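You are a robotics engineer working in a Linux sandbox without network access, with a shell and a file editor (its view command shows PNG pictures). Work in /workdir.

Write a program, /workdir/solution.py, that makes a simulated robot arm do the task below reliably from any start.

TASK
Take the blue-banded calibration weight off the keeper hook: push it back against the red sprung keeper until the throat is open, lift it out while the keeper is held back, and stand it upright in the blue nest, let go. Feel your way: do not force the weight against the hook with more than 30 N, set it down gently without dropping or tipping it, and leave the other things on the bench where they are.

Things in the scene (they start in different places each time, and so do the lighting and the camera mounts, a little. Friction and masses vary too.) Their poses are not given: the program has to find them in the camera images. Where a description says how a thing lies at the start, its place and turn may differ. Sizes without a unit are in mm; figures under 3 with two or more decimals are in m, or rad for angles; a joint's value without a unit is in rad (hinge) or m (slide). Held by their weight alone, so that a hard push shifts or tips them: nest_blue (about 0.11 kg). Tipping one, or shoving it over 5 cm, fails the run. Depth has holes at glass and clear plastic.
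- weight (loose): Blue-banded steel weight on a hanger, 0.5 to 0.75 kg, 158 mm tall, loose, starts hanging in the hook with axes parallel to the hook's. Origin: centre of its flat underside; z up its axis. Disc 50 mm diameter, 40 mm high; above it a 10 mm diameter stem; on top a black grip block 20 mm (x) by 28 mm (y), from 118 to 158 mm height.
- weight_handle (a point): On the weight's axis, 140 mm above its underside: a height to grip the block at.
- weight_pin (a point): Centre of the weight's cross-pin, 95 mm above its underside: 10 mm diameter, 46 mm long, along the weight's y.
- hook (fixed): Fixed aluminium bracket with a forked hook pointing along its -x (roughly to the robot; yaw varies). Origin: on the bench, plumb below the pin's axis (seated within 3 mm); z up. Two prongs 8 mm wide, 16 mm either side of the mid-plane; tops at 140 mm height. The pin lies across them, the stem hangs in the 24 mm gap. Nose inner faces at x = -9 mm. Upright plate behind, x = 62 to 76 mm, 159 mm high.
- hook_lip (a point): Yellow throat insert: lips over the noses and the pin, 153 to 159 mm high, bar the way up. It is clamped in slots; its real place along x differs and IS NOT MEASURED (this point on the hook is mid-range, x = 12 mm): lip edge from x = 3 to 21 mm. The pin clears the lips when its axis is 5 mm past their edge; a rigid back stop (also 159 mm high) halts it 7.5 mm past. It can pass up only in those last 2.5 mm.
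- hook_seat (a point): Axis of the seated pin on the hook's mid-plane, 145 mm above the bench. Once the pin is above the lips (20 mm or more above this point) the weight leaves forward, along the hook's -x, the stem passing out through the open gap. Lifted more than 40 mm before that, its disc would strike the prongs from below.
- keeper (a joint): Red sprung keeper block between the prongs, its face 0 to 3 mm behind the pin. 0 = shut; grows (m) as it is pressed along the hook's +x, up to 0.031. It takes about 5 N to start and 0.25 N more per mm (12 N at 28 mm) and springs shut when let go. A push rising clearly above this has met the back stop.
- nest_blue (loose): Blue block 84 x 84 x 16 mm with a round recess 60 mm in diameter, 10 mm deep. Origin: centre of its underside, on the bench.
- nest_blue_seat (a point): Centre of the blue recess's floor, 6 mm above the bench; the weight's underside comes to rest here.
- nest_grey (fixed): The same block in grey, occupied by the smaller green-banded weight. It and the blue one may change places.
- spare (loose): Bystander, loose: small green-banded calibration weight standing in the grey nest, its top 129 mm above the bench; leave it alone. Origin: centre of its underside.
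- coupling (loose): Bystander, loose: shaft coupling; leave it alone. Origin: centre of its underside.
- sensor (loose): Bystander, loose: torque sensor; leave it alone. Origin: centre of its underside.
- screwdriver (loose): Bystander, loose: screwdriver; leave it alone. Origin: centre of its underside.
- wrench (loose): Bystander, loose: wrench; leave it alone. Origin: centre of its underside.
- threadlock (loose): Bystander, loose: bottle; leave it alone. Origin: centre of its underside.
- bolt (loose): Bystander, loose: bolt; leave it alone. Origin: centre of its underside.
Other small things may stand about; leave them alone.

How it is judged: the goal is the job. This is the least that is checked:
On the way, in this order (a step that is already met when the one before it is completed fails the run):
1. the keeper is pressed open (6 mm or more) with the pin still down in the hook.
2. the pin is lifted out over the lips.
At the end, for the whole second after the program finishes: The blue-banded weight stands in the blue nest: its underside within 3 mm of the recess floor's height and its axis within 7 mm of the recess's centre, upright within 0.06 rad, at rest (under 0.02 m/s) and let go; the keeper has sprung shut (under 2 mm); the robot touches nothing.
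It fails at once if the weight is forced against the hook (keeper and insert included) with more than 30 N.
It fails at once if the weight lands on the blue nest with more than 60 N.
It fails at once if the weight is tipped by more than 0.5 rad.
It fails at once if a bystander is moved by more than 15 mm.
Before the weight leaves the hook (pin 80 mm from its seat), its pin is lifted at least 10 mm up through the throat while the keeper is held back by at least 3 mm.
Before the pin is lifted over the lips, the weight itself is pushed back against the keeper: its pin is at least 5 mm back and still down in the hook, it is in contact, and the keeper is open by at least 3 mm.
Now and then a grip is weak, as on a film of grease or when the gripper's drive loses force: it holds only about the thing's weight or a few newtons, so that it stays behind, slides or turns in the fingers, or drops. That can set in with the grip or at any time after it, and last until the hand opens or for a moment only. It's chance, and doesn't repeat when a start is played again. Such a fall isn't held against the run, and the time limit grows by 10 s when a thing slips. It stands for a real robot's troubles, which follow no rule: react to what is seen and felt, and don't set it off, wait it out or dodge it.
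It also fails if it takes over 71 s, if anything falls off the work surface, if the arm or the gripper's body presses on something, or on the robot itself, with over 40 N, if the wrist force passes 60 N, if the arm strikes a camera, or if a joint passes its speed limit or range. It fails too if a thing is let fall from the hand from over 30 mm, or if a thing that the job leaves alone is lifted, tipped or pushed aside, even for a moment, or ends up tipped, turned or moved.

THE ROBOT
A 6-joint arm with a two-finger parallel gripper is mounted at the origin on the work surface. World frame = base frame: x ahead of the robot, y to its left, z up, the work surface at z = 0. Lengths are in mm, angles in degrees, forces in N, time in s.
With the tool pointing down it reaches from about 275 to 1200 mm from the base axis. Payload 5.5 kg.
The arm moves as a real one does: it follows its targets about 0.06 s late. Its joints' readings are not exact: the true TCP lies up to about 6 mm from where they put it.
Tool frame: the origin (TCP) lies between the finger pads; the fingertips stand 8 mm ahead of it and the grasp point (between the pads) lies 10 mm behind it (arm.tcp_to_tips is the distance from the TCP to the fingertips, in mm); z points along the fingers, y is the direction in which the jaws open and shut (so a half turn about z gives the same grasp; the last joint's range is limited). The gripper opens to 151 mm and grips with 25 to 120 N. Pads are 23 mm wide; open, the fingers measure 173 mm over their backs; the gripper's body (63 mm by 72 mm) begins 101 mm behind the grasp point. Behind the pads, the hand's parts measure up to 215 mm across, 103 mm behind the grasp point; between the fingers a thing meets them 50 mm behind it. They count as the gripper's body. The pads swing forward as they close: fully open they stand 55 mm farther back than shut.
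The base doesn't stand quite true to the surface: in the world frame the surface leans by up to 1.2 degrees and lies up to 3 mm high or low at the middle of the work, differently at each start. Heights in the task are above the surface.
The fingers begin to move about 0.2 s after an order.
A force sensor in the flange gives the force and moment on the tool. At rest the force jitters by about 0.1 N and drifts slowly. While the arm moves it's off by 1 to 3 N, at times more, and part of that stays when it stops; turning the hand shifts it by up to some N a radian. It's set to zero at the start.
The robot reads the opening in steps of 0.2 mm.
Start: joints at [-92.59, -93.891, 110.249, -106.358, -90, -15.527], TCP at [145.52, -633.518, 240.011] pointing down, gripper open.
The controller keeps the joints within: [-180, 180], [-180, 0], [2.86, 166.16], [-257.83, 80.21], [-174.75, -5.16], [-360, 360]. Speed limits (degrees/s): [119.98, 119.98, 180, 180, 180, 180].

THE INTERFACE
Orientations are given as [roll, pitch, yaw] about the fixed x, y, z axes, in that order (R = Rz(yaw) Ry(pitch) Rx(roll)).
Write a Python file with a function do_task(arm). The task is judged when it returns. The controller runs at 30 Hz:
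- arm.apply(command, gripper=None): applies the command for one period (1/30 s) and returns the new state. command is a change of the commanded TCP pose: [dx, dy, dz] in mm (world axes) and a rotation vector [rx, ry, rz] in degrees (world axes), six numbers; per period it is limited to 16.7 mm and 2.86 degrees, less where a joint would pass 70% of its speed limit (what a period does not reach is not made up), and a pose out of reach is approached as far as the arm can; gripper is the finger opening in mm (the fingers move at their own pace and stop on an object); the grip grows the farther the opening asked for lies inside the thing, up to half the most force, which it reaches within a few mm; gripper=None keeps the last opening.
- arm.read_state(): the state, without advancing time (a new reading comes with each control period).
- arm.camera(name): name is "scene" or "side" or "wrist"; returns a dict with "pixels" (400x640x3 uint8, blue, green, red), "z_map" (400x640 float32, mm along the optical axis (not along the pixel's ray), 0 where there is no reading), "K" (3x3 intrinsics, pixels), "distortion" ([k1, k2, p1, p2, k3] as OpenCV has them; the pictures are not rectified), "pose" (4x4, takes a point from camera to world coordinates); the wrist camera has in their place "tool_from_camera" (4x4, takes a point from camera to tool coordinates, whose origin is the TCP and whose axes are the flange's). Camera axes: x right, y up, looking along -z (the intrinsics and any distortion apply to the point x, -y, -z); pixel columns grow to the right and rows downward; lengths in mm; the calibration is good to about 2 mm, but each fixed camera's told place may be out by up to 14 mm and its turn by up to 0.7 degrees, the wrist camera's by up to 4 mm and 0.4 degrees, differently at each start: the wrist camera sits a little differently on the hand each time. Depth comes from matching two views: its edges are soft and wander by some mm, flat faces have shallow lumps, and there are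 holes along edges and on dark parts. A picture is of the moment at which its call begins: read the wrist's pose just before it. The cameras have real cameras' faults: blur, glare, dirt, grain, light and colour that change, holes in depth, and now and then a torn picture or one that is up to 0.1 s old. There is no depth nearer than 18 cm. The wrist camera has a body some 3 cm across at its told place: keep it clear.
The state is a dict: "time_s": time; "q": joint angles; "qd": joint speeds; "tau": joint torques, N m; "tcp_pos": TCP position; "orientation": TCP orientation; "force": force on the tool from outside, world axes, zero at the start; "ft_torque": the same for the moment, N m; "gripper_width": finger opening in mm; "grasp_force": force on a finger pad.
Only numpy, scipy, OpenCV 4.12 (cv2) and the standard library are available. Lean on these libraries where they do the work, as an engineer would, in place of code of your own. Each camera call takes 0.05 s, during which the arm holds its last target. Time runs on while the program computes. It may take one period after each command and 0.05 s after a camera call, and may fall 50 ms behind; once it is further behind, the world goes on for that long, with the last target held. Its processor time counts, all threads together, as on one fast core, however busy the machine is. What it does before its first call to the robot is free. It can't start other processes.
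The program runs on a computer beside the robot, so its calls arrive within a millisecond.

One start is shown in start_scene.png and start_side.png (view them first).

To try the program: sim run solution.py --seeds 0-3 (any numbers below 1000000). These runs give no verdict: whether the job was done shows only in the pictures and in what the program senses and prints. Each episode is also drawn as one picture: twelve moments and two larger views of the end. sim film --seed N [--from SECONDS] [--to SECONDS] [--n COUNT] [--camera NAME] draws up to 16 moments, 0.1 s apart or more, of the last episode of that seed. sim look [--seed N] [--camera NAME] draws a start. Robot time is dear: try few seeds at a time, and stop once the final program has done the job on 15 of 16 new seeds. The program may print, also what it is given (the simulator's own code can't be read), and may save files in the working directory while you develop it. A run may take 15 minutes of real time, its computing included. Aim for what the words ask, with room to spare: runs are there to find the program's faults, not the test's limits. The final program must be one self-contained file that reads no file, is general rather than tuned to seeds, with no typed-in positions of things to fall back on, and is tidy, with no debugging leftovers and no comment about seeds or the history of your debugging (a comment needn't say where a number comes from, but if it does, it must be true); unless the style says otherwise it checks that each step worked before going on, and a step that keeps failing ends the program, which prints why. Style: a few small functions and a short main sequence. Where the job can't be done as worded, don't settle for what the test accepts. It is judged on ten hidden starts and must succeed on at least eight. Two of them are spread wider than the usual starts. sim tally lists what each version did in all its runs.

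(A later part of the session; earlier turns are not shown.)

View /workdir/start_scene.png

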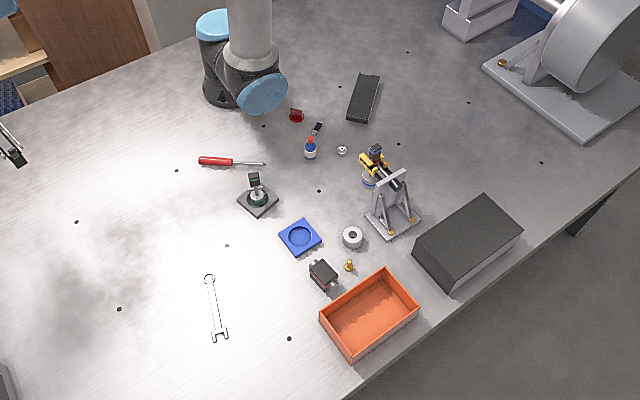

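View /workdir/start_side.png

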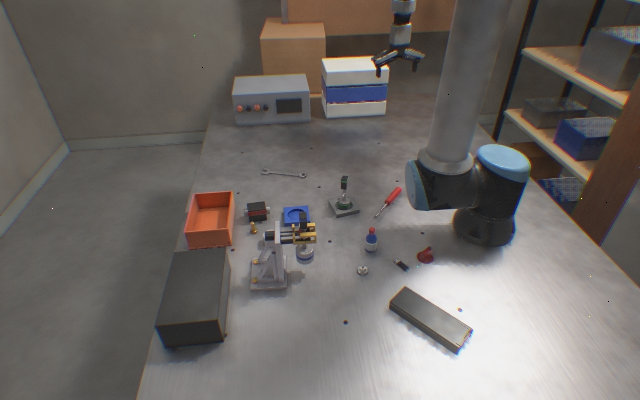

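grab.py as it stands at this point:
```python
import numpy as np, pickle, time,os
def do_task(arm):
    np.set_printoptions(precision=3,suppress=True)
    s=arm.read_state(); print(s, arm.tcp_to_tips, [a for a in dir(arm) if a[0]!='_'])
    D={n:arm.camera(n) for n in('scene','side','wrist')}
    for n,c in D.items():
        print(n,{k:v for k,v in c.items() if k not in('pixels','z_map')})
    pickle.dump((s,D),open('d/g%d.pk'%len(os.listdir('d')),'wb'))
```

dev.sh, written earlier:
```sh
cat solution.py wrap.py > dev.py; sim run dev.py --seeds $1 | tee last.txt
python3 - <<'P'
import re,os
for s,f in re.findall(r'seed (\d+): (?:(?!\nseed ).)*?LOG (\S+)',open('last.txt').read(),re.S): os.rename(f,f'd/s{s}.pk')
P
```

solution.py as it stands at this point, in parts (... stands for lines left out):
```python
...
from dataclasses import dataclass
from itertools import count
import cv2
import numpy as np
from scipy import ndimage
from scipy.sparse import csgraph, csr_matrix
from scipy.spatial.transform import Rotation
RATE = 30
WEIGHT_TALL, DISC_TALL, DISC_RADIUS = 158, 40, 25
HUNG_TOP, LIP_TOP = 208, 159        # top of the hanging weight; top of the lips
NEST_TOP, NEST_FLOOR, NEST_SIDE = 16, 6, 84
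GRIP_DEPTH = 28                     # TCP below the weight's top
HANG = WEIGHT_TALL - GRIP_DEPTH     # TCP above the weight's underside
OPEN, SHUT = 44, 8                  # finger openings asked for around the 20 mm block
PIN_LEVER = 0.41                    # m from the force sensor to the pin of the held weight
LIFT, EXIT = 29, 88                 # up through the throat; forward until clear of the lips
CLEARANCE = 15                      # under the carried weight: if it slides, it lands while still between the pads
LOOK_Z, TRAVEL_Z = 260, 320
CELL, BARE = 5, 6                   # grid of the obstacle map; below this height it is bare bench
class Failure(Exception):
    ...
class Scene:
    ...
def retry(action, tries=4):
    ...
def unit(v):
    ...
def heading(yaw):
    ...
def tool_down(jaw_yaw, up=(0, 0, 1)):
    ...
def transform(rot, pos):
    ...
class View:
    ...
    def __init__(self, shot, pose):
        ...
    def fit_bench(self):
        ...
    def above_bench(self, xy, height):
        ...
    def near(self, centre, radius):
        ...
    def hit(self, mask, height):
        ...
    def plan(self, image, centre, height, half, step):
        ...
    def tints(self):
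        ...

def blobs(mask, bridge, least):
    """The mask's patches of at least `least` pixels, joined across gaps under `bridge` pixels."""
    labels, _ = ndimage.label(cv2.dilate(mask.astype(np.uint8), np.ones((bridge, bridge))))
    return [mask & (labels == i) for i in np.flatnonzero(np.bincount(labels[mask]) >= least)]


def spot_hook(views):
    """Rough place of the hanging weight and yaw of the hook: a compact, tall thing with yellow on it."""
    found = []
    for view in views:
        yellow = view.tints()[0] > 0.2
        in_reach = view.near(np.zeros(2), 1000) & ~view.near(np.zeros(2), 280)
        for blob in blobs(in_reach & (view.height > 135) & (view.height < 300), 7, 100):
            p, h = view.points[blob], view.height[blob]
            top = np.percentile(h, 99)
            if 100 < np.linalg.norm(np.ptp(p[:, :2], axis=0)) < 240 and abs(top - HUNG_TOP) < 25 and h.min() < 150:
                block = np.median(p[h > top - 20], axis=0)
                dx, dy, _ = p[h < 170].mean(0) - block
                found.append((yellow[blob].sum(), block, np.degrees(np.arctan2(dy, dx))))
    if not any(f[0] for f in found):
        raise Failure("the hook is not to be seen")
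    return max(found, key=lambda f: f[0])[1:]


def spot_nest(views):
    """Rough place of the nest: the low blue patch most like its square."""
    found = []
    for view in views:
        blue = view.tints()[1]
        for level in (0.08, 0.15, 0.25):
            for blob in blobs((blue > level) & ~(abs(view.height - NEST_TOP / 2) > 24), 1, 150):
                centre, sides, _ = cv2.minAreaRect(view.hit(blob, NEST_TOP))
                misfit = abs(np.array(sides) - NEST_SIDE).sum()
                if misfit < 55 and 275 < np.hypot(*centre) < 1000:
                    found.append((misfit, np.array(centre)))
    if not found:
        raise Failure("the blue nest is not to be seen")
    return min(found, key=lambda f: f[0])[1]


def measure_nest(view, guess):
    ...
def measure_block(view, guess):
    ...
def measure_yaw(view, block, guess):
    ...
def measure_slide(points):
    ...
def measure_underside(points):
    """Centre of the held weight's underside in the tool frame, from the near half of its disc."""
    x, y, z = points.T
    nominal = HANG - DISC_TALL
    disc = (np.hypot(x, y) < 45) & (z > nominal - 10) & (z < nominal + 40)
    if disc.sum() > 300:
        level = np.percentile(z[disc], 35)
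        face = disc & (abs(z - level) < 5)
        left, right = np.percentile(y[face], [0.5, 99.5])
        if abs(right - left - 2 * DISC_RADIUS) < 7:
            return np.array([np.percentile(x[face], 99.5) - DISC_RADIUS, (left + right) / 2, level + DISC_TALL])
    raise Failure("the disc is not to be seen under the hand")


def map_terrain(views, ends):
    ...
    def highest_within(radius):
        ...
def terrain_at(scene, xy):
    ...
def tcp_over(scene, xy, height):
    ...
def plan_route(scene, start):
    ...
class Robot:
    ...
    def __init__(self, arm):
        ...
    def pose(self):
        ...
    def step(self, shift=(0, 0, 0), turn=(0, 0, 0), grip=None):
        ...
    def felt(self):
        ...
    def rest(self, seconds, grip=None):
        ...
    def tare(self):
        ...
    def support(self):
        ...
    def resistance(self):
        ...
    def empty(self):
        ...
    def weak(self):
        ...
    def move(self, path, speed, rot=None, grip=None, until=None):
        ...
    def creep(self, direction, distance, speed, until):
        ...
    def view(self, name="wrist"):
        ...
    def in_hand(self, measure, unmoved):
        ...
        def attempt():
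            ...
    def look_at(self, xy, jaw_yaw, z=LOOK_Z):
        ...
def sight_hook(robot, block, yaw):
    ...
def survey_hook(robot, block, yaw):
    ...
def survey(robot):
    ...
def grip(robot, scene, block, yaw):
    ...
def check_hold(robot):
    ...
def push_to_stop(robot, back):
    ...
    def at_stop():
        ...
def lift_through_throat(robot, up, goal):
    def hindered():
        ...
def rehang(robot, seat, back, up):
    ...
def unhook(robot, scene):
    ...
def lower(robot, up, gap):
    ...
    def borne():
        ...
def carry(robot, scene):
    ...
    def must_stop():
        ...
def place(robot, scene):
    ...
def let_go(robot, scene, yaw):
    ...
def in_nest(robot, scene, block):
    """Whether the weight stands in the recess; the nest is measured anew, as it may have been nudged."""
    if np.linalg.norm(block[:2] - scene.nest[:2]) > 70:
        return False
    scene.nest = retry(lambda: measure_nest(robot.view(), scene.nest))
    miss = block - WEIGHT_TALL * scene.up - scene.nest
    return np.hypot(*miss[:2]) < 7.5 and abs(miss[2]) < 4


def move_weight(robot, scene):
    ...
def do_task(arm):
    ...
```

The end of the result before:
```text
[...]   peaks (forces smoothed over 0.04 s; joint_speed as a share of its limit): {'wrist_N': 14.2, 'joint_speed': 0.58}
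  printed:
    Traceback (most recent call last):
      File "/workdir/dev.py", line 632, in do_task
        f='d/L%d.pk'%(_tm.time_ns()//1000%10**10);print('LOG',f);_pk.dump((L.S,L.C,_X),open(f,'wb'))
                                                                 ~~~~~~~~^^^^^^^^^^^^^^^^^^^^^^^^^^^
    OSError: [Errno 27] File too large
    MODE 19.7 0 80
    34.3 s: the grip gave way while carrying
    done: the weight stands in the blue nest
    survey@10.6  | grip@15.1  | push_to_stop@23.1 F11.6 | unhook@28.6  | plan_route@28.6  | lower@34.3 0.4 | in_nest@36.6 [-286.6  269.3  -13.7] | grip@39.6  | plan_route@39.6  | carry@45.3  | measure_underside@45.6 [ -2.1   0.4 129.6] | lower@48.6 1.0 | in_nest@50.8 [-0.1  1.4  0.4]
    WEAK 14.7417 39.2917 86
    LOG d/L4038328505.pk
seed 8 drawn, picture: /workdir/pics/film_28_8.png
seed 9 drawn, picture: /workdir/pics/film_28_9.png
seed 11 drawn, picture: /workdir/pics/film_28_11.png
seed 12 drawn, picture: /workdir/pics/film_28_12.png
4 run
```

```bash
cd /workdir; cat > v11.py <<'E'
import solution as S,pickle,numpy as np,cv2
from scipy.spatial.transform import Rotation as Rot
np.set_printoptions(precision=1,suppress=True,linewidth=200)
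for sd in (4,5,6,7,8,10):
    L,C,X=pickle.load(open(f'd/s{sd}.pk','rb'));sc=S.Scene(**X['scene'])
    def V(i,fix=np.eye(4)):
        n,s,c=C[i];R=Rot.from_euler('xyz',s['orientation'],degrees=True);T=S.transform(R,s['tcp_pos']);return S.View(c,T@fix@c['tool_from_camera']),T
    v,T=V(5);b=S.measure_block(v,sc.block)[0];tilt=Rot.align_vectors([sc.up],[v.up])[0]
    fix=np.linalg.inv(T)@S.transform(tilt,sc.block-tilt.apply(b))@T
    i=[i for i,(n,s,c) in enumerate(C) if s['gripper_width']<22][-1]
    v,T=V(i,fix);p=(v.points[np.isfinite(v.depth)]-T[:3,3])@T[:3,:3]
    x,y,z=p.T;d=(np.hypot(x,y)<45)&(z>80)&(z<130);l=np.percentile(z[d],35);f=d&(abs(z-l)<5)
    print(sd,S.measure_underside(p),np.percentile(y[f],[.5,99.5]),np.hstack(cv2.minEnclosingCircle(p[f,:2].astype(np.float32))))
E
python3 v11.py
```

```text
4 [ -1.3  -0.  130.3] [-22.2  22.1] [-2.8 -3.1 28.2]
5 [ -1.5  -0.5 130.2] [-23.3  22.3] [ 1.1  0.2 24.9]
6 [ -0.7  -0.3 130.2] [-22.6  22.1] [ 0.1  0.8 25.2]
7 [ -1.1  -0.1 130.5] [-22.2  22. ] [-2.9  3.4 28.9]
8 [  0.2   0.1 130.5] [-21.9  22.2] [ 1.3 -1.2 24.9]
10 [ -0.7   0.7 130.4] [-20.8  22.3] [-3.7  8.  32.7]
```

```bash
cd /workdir; python3 - <<'E'
s=open('solution.py').read()
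def rep(a,b):
    global s
    assert s.count(a)==1,a
    s=s.replace(a,b)
rep('''        if abs(right - left - 2 * DISC_RADIUS) < 7:
            return np.array([np.percentile(x[face], 99.5) - DISC_RADIUS, (left + right) / 2, level + DISC_TALL])
''','''        radius = DISC_RADIUS - 1.5      # soft depth edges make the face look smaller
        if abs(right - left - 2 * radius) < 8:
            return np.array([np.percentile(x[face], 99.5) - radius, (left + right) / 2, level + DISC_TALL])
''')
rep('''    return np.hypot(*miss[:2]) < 7.5 and abs(miss[2]) < 4
''','''    print(f"the weight is {np.hypot(*miss[:2]):.1f} mm from the recess's centre, {miss[2]:+.1f} mm from its floor")
    return np.hypot(*miss[:2]) < 7 and abs(miss[2]) < 3
''')
open('solution.py','w').write(s)
E
rm -rf d/s*.pk d/L*; sim run solution.py --seeds 100-107
```

```text
seed 100: ran (39.88 s, 0.28 s of it while the program computed)
  peaks (forces smoothed over 0.04 s; joint_speed as a share of its limit): {'wrist_N': 13.53, 'joint_speed': 0.63}
  printed:
    the weight is 0.7 mm from the recess's centre, -0.6 mm from its floor
    done: the weight stands in the blue nest
seed 101: ran (34.63 s, 0.17 s of it while the program computed)
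  peaks (forces smoothed over 0.04 s; joint_speed as a share of its limit): {'wrist_N': 15.18, 'joint_speed': 0.51}
  printed:
    the weight is 0.6 mm from the recess's centre, -0.4 mm from its floor
    done: the weight stands in the blue nest
seed 102: ran (38.83 s, 0.19 s of it while the program computed)
  peaks (forces smoothed over 0.04 s; joint_speed as a share of its limit): {'wrist_N': 14.57, 'joint_speed': 0.51}
  printed:
    the weight is 0.5 mm from the recess's centre, -0.2 mm from its floor
    done: the weight stands in the blue nest
seed 103: ran (41.37 s, 0.23 s of it while the program computed)
  peaks (forces smoothed over 0.04 s; joint_speed as a share of its limit): {'wrist_N': 13.91, 'joint_speed': 0.63}
  printed:
    the weight is 0.5 mm from the recess's centre, -0.4 mm from its floor
    done: the weight stands in the blue nest
seed 104: ran (44.0 s, 0.17 s of it while the program computed)
  peaks (forces smoothed over 0.04 s; joint_speed as a share of its limit): {'wrist_N': 17.03, 'joint_speed': 0.53}
  printed:
    the weight is 1.1 mm from the recess's centre, -0.1 mm from its floor
    done: the weight stands in the blue nest
seed 105: ran (39.08 s, 0.23 s of it while the program computed)
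  peaks (forces smoothed over 0.04 s; joint_speed as a share of its limit): {'wrist_N': 13.67, 'joint_speed': 0.54}
  printed:
    the weight is 2.1 mm from the recess's centre, +0.2 mm from its floor
    done: the weight stands in the blue nest
seed 106: ran (6.15 s, 0.05 s of it while the program computed)
  peaks (forces smoothed over 0.04 s; joint_speed as a share of its limit): {'wrist_N': 2.36, 'joint_speed': 0.34}
  printed:
    looking again: the bench is not in view
    looking again: the bench is not in view
    looking again: the bench is not in view
    stopped: the bench is not in view
seed 107: ran (40.73 s, 0.27 s of it while the program computed)
  peaks (forces smoothed over 0.04 s; joint_speed as a share of its limit): {'wrist_N': 11.85, 'joint_speed': 0.59}
  printed:
    the weight is 0.6 mm from the recess's centre, -0.7 mm from its floor
    done: the weight stands in the blue nest
seed 100 drawn, picture: /workdir/pics/film_36_100.png
seed 101 drawn, picture: /workdir/pics/film_36_101.png
seed 102 drawn, picture: /workdir/pics/film_36_102.png
seed 103 drawn, picture: /workdir/pics/film_36_103.png
seed 104 drawn, picture: /workdir/pics/film_36_104.png
seed 105 drawn, picture: /workdir/pics/film_36_105.png
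seed 106 drawn, picture: /workdir/pics/film_36_106.png
seed 107 drawn, picture: /workdir/pics/film_36_107.png
8 run
```

View /workdir/pics/film_36_106.png

```bash
cd /workdir; bash dev.sh 106; cat > v12.py <<'E'
import solution as S,pickle,numpy as np,cv2
np.set_printoptions(precision=1,suppress=True,linewidth=200)
L,C,X=pickle.load(open('d/s106.pk','rb'));r=[]
for n,s,c in C[:2]+C[-1:]:
    print(n,s['tcp_pos'],s['orientation'],(c['z_map']>0).mean())
    r.append(np.vstack([c['pixels'],cv2.applyColorMap(np.clip(c['z_map']/8,0,255).astype(np.uint8),cv2.COLORMAP_TURBO)]))
    if n!='wrist':
        v=S.View(c,c['pose']);print(v.plane)
        for f in(S.spot_hook,S.spot_nest):
            try:print(f([v]))
            except S.Failure as e:print(e)
cv2.imwrite('a.png',np.hstack(r))
E
python3 v12.py
```

View /workdir/a.png

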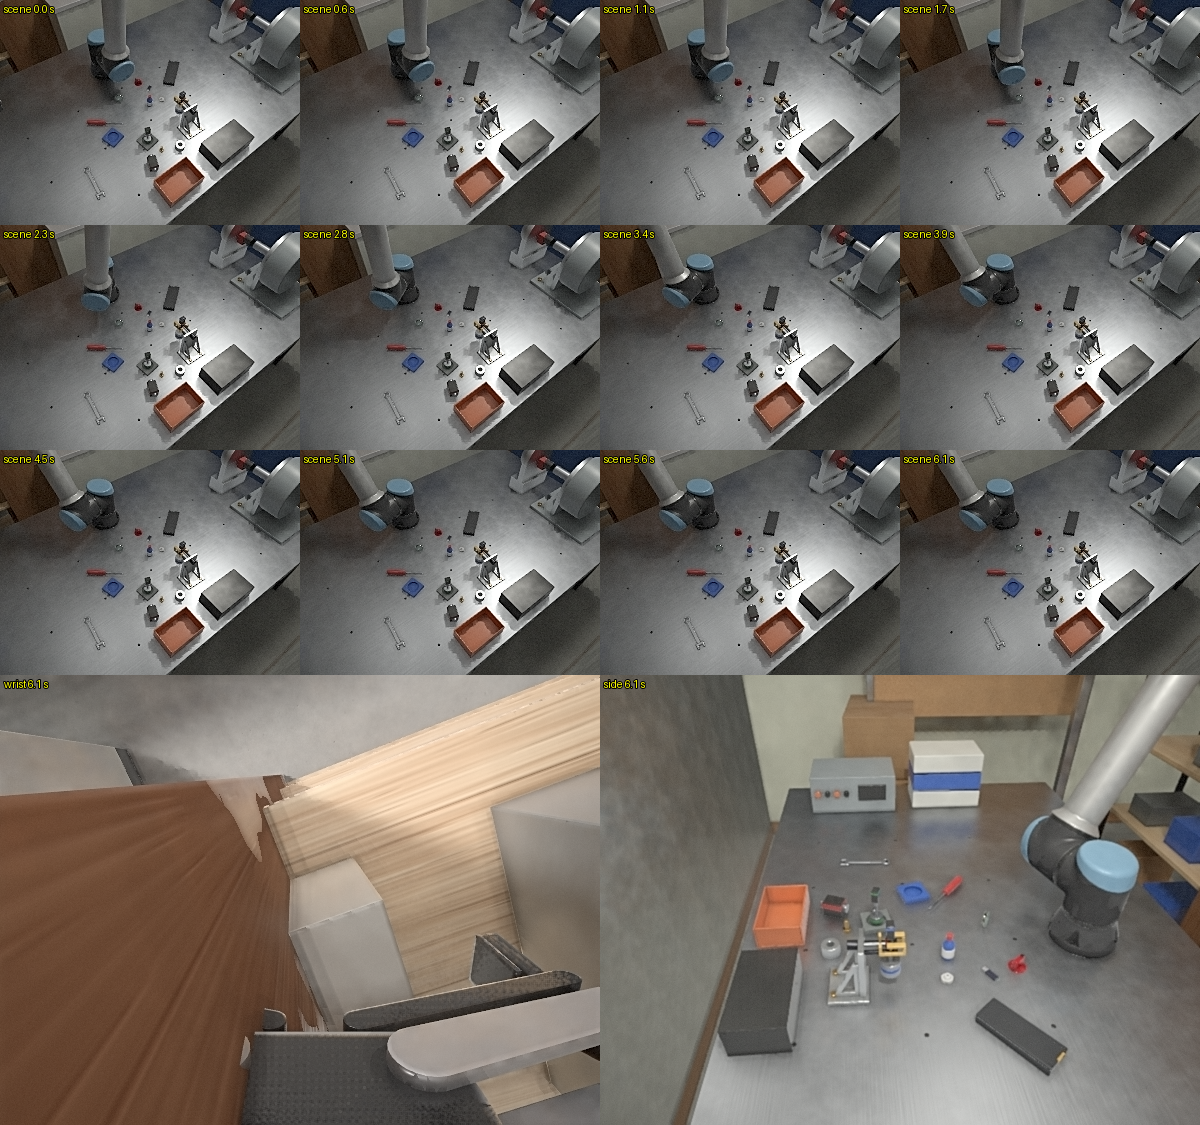

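```text
seed 106: ran (6.1 s)
  peaks (forces smoothed over 0.04 s; joint_speed as a share of its limit): {'wrist_N': 2.35, 'joint_speed': 0.34}
  printed:
    looking again: the bench is not in view
    looking again: the bench is not in view
    looking again: the bench is not in view
    stopped: the bench is not in view
    
    LOG d/L4263185022.pk
seed 106 drawn, picture: /workdir/pics/film_37_106.png
1 run
scene [ 145.5 -633.5  240. ] [180.   -0.  -77.1] 0.9021875
[0.  0.  2.2]
(array([568.7, 131.4, 208.1]), np.float64(-0.8175831901509724))
[ 473.2 -242.3]
side [ 145.5 -633.5  240. ] [180.    0.  -77.1] 0.92710546875
[ 0.   0.  -8.3]
(array([-806.2, -508.9,  158.9]), np.float64(69.65304242192215))
[ 475.5 -228.8]
wrist [-864.9 -465.8  260. ] [180.    0.  -20.3] 0.48001953125
```

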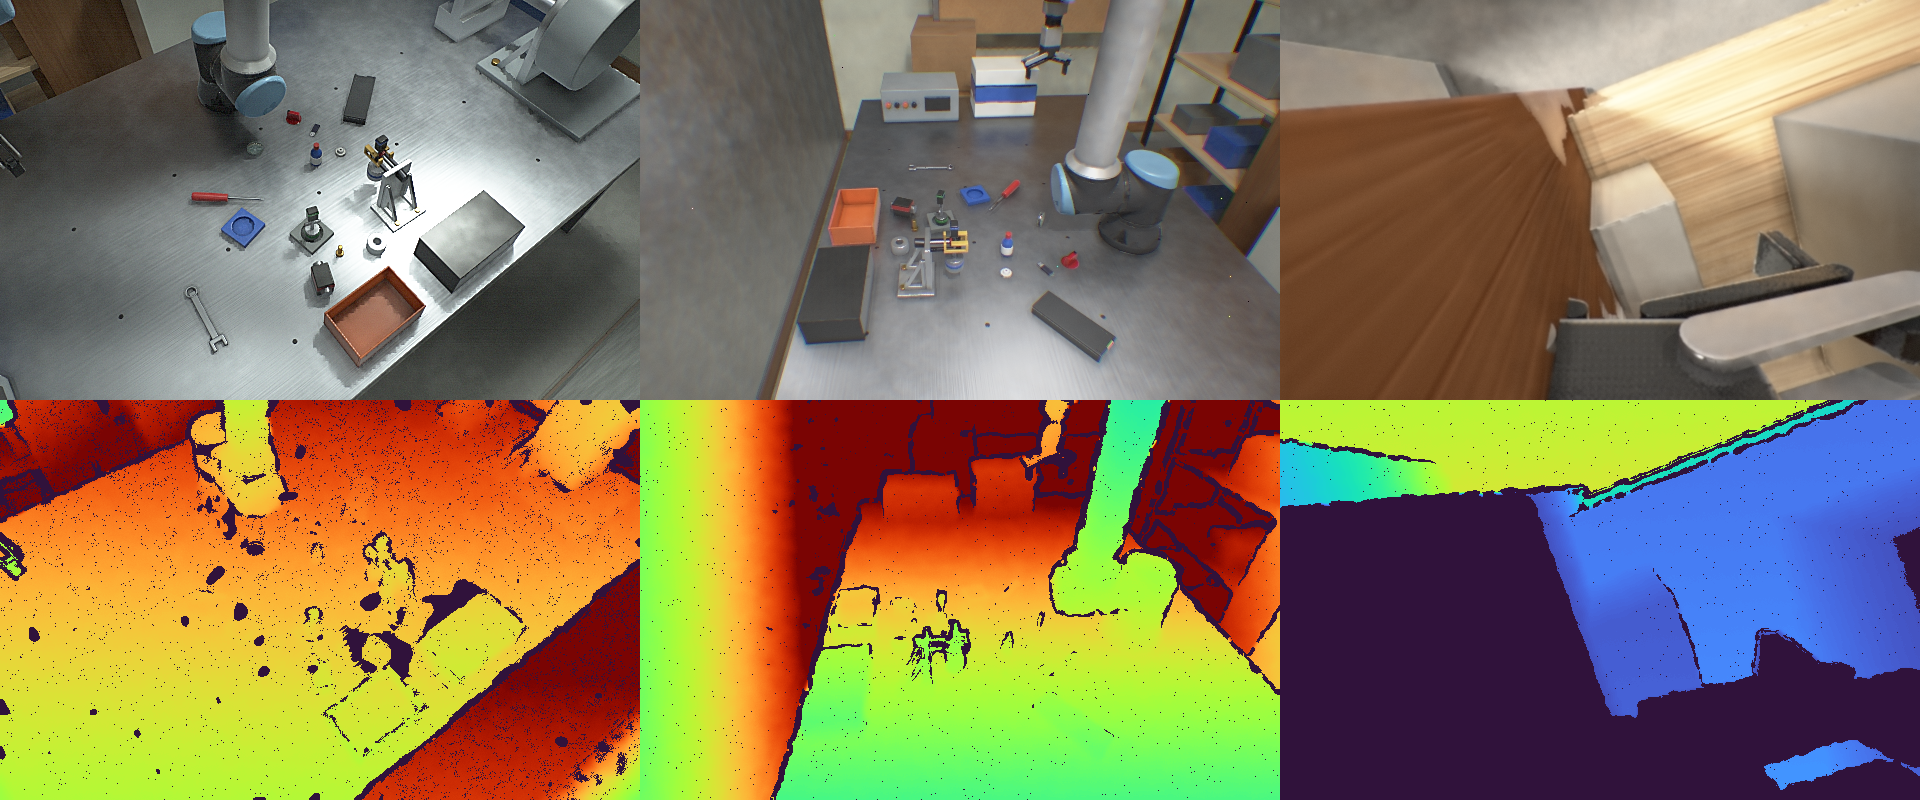

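```bash
cd /workdir; python3 - <<'E'
s=open('solution.py').read()
a=s.index("def spot_hook");b=s.index("def spot_nest")
s=s[:a]+'''def within_reach(xy):
    return xy[0] > 0 and 275 < np.hypot(xy[0], xy[1]) < 1000


def hook_candidates(view):
    """Things of the hook's size that stand on the bench and point at the robot: (place, yaw, yellow pixels)."""
    yellow = view.tints()[0] > 0.2
    for blob in blobs(view.near(np.zeros(2), 1100) & (view.height > 135) & (view.height < 300), 7, 100):
        p, h = view.points[blob], view.height[blob]
        top = np.percentile(h, 99)
        if 100 < np.linalg.norm(np.ptp(p[:, :2], axis=0)) < 240 and abs(top - HUNG_TOP) < 25 and h.min() < 150:
            block = np.median(p[h > top - 20], axis=0)
            back = (p[h < 170].mean(0) - block)[:2]
            on_bench = np.mean(abs(view.height[view.near(block, 200)]) < 10) > 0.25
            if on_bench and within_reach(block) and back @ block[:2] > 0:
                yield block, np.degrees(np.arctan2(back[1], back[0])), yellow[blob].sum()


def spot_hook(views):
    """Rough place of the hanging weight and yaw of the hook: seen by most cameras, and then the yellowest."""
    found = [candidate for view in views for candidate in hook_candidates(view)]
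    ranks = [(sum(np.linalg.norm(f[0] - block) < 60 for f in found), yellow) for block, _, yellow in found]
    if not found or max(ranks) < (1, 20):
        raise Failure("the hook is not to be seen")
    return found[ranks.index(max(ranks))][:2]


'''+s[b:]
s=s.replace("if misfit < 55 and 275 < np.hypot(*centre) < 1000:","if misfit < 55 and within_reach(centre):")
open('solution.py','w').write(s)
E
cat > grab.py <<'E'
import pickle,time
def do_task(arm):
    pickle.dump((0,{n:arm.camera(n) for n in('scene','side')}),open('d/g%d.pk'%time.time_ns(),'wb'))
E
sim run grab.py --seeds 200-231 | grep -c ran
cat > v13.py <<'E'
import solution as S,pickle,numpy as np,glob
np.set_printoptions(precision=0,suppress=True,linewidth=200)
Ds=[pickle.load(open(f,'rb'))[1] for f in sorted(glob.glob('d/g*.pk'))]+[{n:c for n,s,c in pickle.load(open('d/s106.pk','rb'))[1][:2]}]
for D in Ds:
    V=[S.View(D[n],D[n]['pose']) for n in('scene','side')];o=[]
    for v in V:
        try:o.append(S.spot_nest([v]))
        except S.Failure:o.append(None)
    print([[np.r_[b[:2],y,n].round().astype(int).tolist() for b,y,n in S.hook_candidates(v)] for v in V],*o,S.spot_nest(V))
E
python3 v13.py
```

```text
32
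[[[513, 161, -28, 15]], [[510, 174, -25, 169]]] [ 547. -313.] [ 548. -294.] [ 547. -313.]
[[[516, 194, -13, 145]], [[535, 203, -16, 119]]] [ 552. -323.] [ 571. -314.] [ 552. -323.]
[[[254, 818, 92, 0], [584, 130, -16, 122]], [[579, 160, -21, 121]]] [ 652. -293.] [ 638. -264.] [ 652. -293.]
[[[569, 238, 5, 121]], [[577, 252, 1, 132]]] [608.   3.] [610.  15.] [608.   3.]
[[], []] [ 669. -170.] [ 669. -137.] [ 669. -170.]
[[[469, 193, -15, 84]], [[445, 213, -14, 167]]] [650. -53.] [620. -34.] [650. -53.]
[[[578, 269, -2, 122]], [[564, 288, -9, 191]]] [ 565. -295.] [ 554. -283.] [ 565. -295.]
[[[596, 240, -8, 156]], [[606, 254, -11, 216]]] [598.  10.] [606.  20.] [598.  10.]
[[[580, 224, -8, 147]], [[577, 228, -11, 149]]] [627. -52.] [621. -46.] [627. -52.]
[[[475, 99, 6, 112]], [[485, 118, 1, 64]]] [ 476. -125.] [ 487. -113.] [ 476. -125.]
[[[459, 149, -21, 87]], [[460, 162, -21, 90]]] [568. -65.] [569. -59.] [568. -65.]
[[[503, 304, 9, 90]], [[505, 309, -1, 91]]] [542.  21.] [543.  20.] [542.  21.]
[[[591, 280, 11, 104]], [[601, 287, 3, 180]]] [ 544. -101.] [ 554. -103.] [ 544. -101.]
[[[251, 797, 96, 0], [466, 166, 1, 25]], [[462, 189, 3, 118]]] [636. -91.] [628. -69.] [636. -91.]
[[[495, 114, 13, 81]], [[503, 121, 12, 146]]] [450. -24.] None [450. -24.]
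[[[454, 179, -14, 117]], [[430, 176, -4, 73]]] [439.  24.] [422.  -7.] [439.  24.]
[[], [[489, 152, 18, 53]]] [ 461. -157.] [ 467. -134.] [ 461. -157.]
[[[575, 169, 26, 49]], [[563, 178, 16, 94]]] [ 465. -175.] [ 470. -171.] [ 465. -175.]
[[[555, 80, 4, 105]], [[540, 99, -1, 107]]] [454. -18.] [441.  -5.] [454. -18.]
[[[252, 848, 97, 0], [566, 257, 10, 96]], [[561, 240, 7, 0]]] [431. -83.] [ 431. -104.] [431. -83.]
[[[260, 816, 101, 0], [575, 172, 11, 88]], [[555, 184, 6, 84]]] [509. -35.] [488. -31.] [509. -35.]
[[[262, 802, 106, 0], [448, 184, 25, 101]], [[448, 196, 21, 18]]] [542. -69.] [539. -68.] [542. -69.]
[[[495, 56, 19, 148]], [[478, 53, 17, 70]]] [ 627. -103.] [ 610. -106.] [ 627. -103.]
[[[484, 284, 24, 64]], [[473, 292, 19, 195]]] [633. -48.] [626. -42.] [633. -48.]
[[[595, 228, -4, 78]], [[588, 258, -2, 144]]] [ 600. -360.] [ 589. -321.] [ 600. -360.]
[[[475, 39, -1, 46]], []] [ 604. -255.] [ 603. -235.] [ 604. -255.]
[[[580, 92, -14, 157]], [[569, 110, -20, 105]]] [ 454. -187.] [ 442. -169.] [ 454. -187.]
[[[475, 130, -17, 123]], [[467, 132, -17, 101]]] [ 627. -143.] [ 622. -137.] [ 627. -143.]
[[[556, 246, 16, 81]], [[527, 244, 18, 147]]] [572.  20.] [546.  17.] [572.  20.]
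[[[513, 198, 3, 107]], [[499, 214, -6, 147]]] [ 573. -143.] [ 562. -133.] [ 573. -143.]
[[[561, 192, -4, 91]], [[555, 205, -11, 152]]] [ 582. -381.] [ 574. -375.] [ 582. -381.]
[[], [[561, 307, 17, 64]]] [ 511. -281.] [ 495. -258.] [ 495. -258.]
[[[481, 319, -3, 71]], [[459, 340, -14, 182]]] [ 522. -200.] [ 497. -190.] [ 522. -200.]
[[[509, 322, -5, 90]], [[520, 334, -9, 196]]] [493. -90.] [499. -85.] [493. -90.]
[[[612, 155, 25, 90]], [[600, 163, 21, 131]]] [534.   7.] [522.  14.] [534.   7.]
[[[565, 135, -20, 131]], [[573, 146, -23, 189]]] [500.  -1.] [496.   8.] [500.  -1.]
[[[582, 165, 7, 138]], [[580, 190, -5, 100]]] [ 635. -351.] [ 628. -326.] [ 635. -351.]
[[[504, 93, -11, 135]], [[501, 103, -1, 113]]] [ 689. -102.] [690. -83.] [ 689. -102.]
[[[501, 241, -5, 94]], [[499, 259, -9, 154]]] [ 484. -215.] [ 479. -201.] [ 484. -215.]
[[[550, 313, -16, 113]], [[552, 332, -16, 198]]] [ 583. -178.] [ 592. -165.] [ 583. -178.]
[[[569, 131, -1, 107]], [[569, 147, 0, 117]]] [ 473. -242.] [ 475. -229.] [ 473. -242.]
```

```bash
cd /workdir; cat > v14.py <<'E'
import solution as S,pickle,numpy as np,glob,cv2
np.set_printoptions(precision=0,suppress=True,linewidth=200)
Ds=[pickle.load(open(f,'rb'))[1] for f in sorted(glob.glob('d/g*.pk'))];r=[];st=[]
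for i,D in enumerate(Ds):
  for n in D:
    view=S.View(D[n],D[n]['pose']);bad=not any(b[1]<600 for b,_,_ in S.hook_candidates(view))
    for blob in S.blobs(view.near(np.array([550,200]), 250) & (view.height > 135) & (view.height < 300), 7, 30):
        p, h = view.points[blob], view.height[blob];top = np.percentile(h, 99);b=np.median(p[h > top - 20], axis=0)
        x=[blob.sum(),np.linalg.norm(np.ptp(p[:, :2], axis=0)),top,100*np.mean(abs(view.height[view.near(b, 200)]) < 10)]
        if bad:print(i,n,b,np.array(x))
        else:st.append(x)
    if bad:
        hh=cv2.applyColorMap(np.clip(np.nan_to_num(view.height+20),0,255).astype(np.uint8),cv2.COLORMAP_TURBO)
        r.append(np.vstack([view.bgr[80:360,200:480],hh[80:360,200:480]]))
print(np.percentile(st,[0,10,50,90,100],axis=0));cv2.imwrite('a.png',np.hstack(r))
E
python3 v14.py
```

View /workdir/a.png

```text
Traceback (most recent call last):
  File "/workdir/v14.py", line 6, in <module>
    view=S.View(D[n],D[n]['pose']);bad=not any(b[1]<600 for b,_,_ in S.hook_candidates(view))
                     ~~~~^^^^^^^^
KeyError: 'pose'
```

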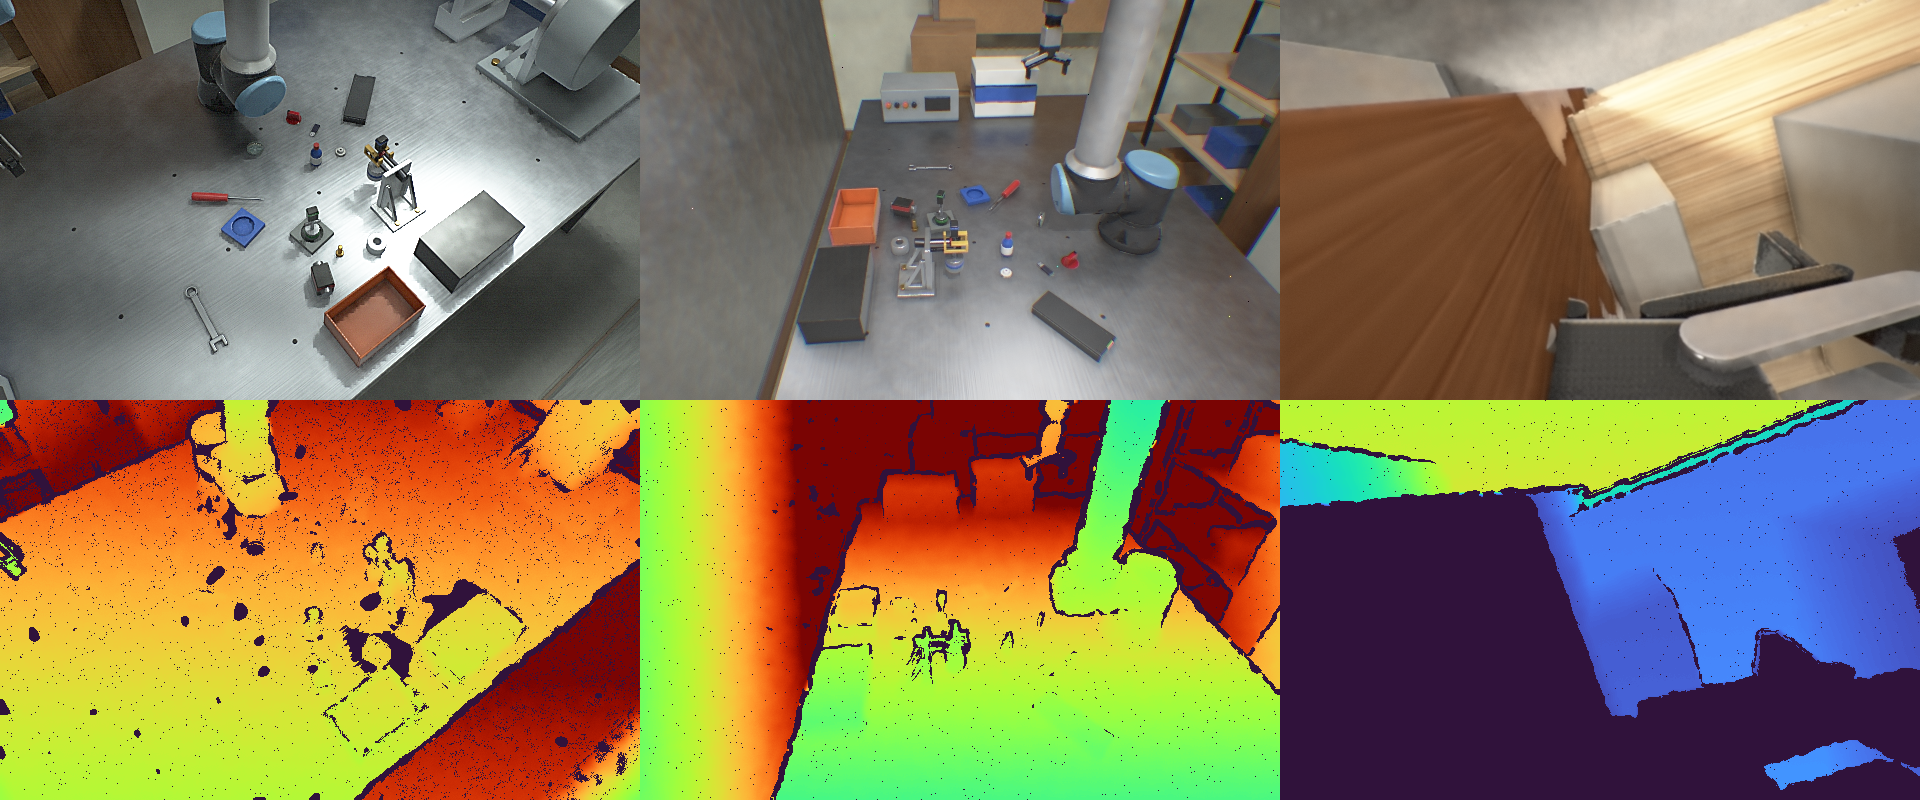

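```bash
cd /workdir; sed -i "s/for n in D:/for n in ('scene','side'):/" v14.py; python3 v14.py
```

View /workdir/a.png

```text
4 scene [427.  45. 179.] [289.  86. 207.  64.]
4 scene [502.  58. 126.] [173.  98. 158.  74.]
4 side [428.  69. 197.] [258.  89. 208.  64.]
4 side [506.  87. 146.] [164.  99. 155.  76.]
16 scene [483. 131. 192.] [300.  95. 203.  70.]
16 scene [557. 154. 145.] [237. 115. 157.  75.]
25 side [469.  58. 188.] [194. 111. 201.  77.]
25 side [546.  49. 149.] [134. 105. 159.  75.]
31 scene [570. 286. 206.] [265.  81. 206.  78.]
31 scene [647. 311. 157.] [115.  89. 157.  72.]
[[386. 144. 198.  60.]
 [433. 154. 201.  70.]
 [601. 164. 204.  75.]
 [717. 176. 207.  81.]
 [878. 191. 209.  82.]]
```

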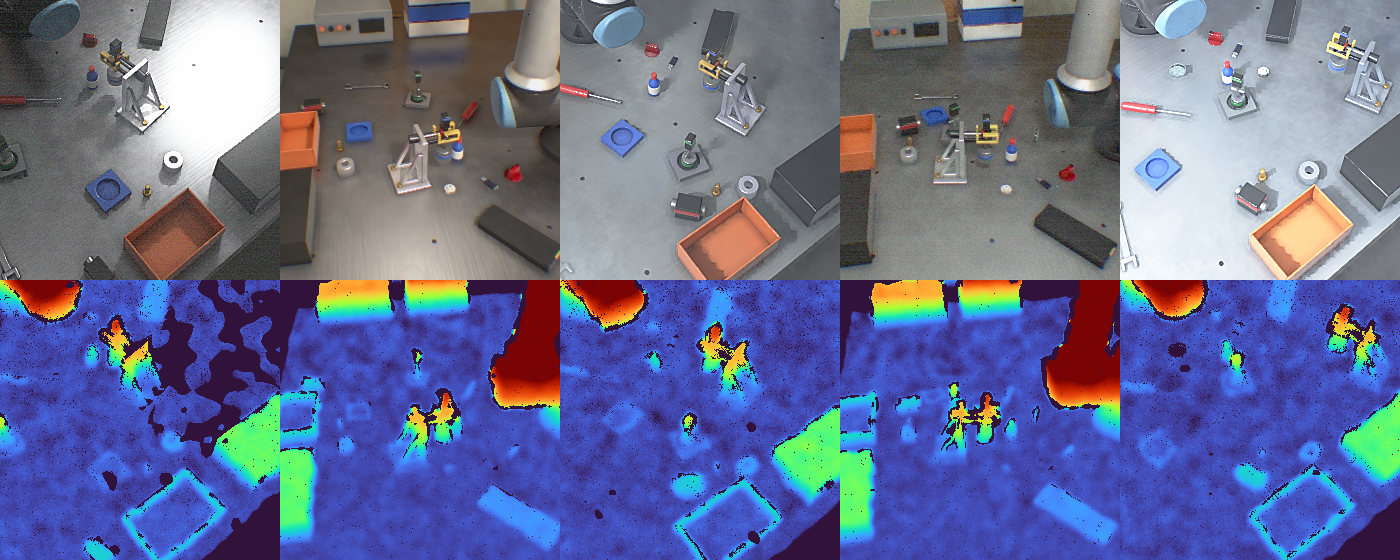

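```bash
cd /workdir; sed -i 's/(view.height < 300), 7, 100)/(view.height < 300), 19, 150)/' solution.py; cat > v15.py <<'E'
import solution as S,pickle,numpy as np,glob,cv2
np.set_printoptions(precision=0,suppress=True,linewidth=200)
Ds=[pickle.load(open(f,'rb'))[1] for f in sorted(glob.glob('d/g*.pk'))]
for i,D in enumerate(Ds):
  o=[]
  for n in ('scene','side'):
    v=S.View(D[n],D[n]['pose']);c=[x for x in S.hook_candidates(v) if x[0][1]<600]
    if len(c)!=1:o.append('MISS');continue
    b,y,_=c[0];R=np.array([S.heading(y),S.heading(y+90)]).T
    for bl in S.blobs((v.height>45)&v.near(b,190)&~v.near(b+60*S.heading(y),105),3,25):
        h=v.height[bl];p=np.median(((v.points[bl]-b)@R)[h>h.max()-15],0)
        if p[0]<-40 and abs(p[1])<85 and p[0]>-150:o.append(np.r_[p,h.max(),b[:2],y])
  if o:print(i,*o)
E
python3 v15.py; for s in 200 201 202 203; do sim look --seed $s >/dev/null; done; python3 -c "
import cv2,numpy as np
cv2.imwrite('a.png',np.hstack([cv2.imread(f'pics/look_{s}.png')[60:330,200:480] for s in range(200,204)]))"
```

View /workdir/a.png

```text
4 [-66. -32.  71. 427.  45.  10.] [-49.  -6. 109. 428.  69.  13.]
13 [-44. -44. 136. 462. 189.   3.]
14 [-140.  -35.   65.  495.  114.   13.] [-144.  -50.   75.  503.  121.   12.]
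16 [-47. -36. 125. 489. 152.  18.]
18 [-48.  -4. 143. 555.  80.   4.]
22 [-94. -28.  69. 495.  56.  19.] [-99. -46.  75. 478.  53.  17.]
25 [-89. -22.  68. 475.  39.  -1.] [-76. -49.  75. 469.  57. -10.]
29 [-51.  11. 144. 513. 198.   3.]
37 [-54.  44. 148. 504.  93. -11.] [-40. -39. 135. 501. 103.  -1.]
[ WARN:0@0.012] global loadsave.cpp:275 findDecoder imread_('pics/look_200.png'): can't open/read file: check file path/integrity
Traceback (most recent call last):
  File "<string>", line 3, in <module>
    cv2.imwrite('a.png',np.hstack([cv2.imread(f'pics/look_{s}.png')[60:330,200:480] for s in range(200,204)]))
                                   ~~~~~~~~~~~~~~~~~~~~~~~~~~~~~~~~^^^^^^^^^^^^^^^^
TypeError: 'NoneType' object is not subscriptable
```

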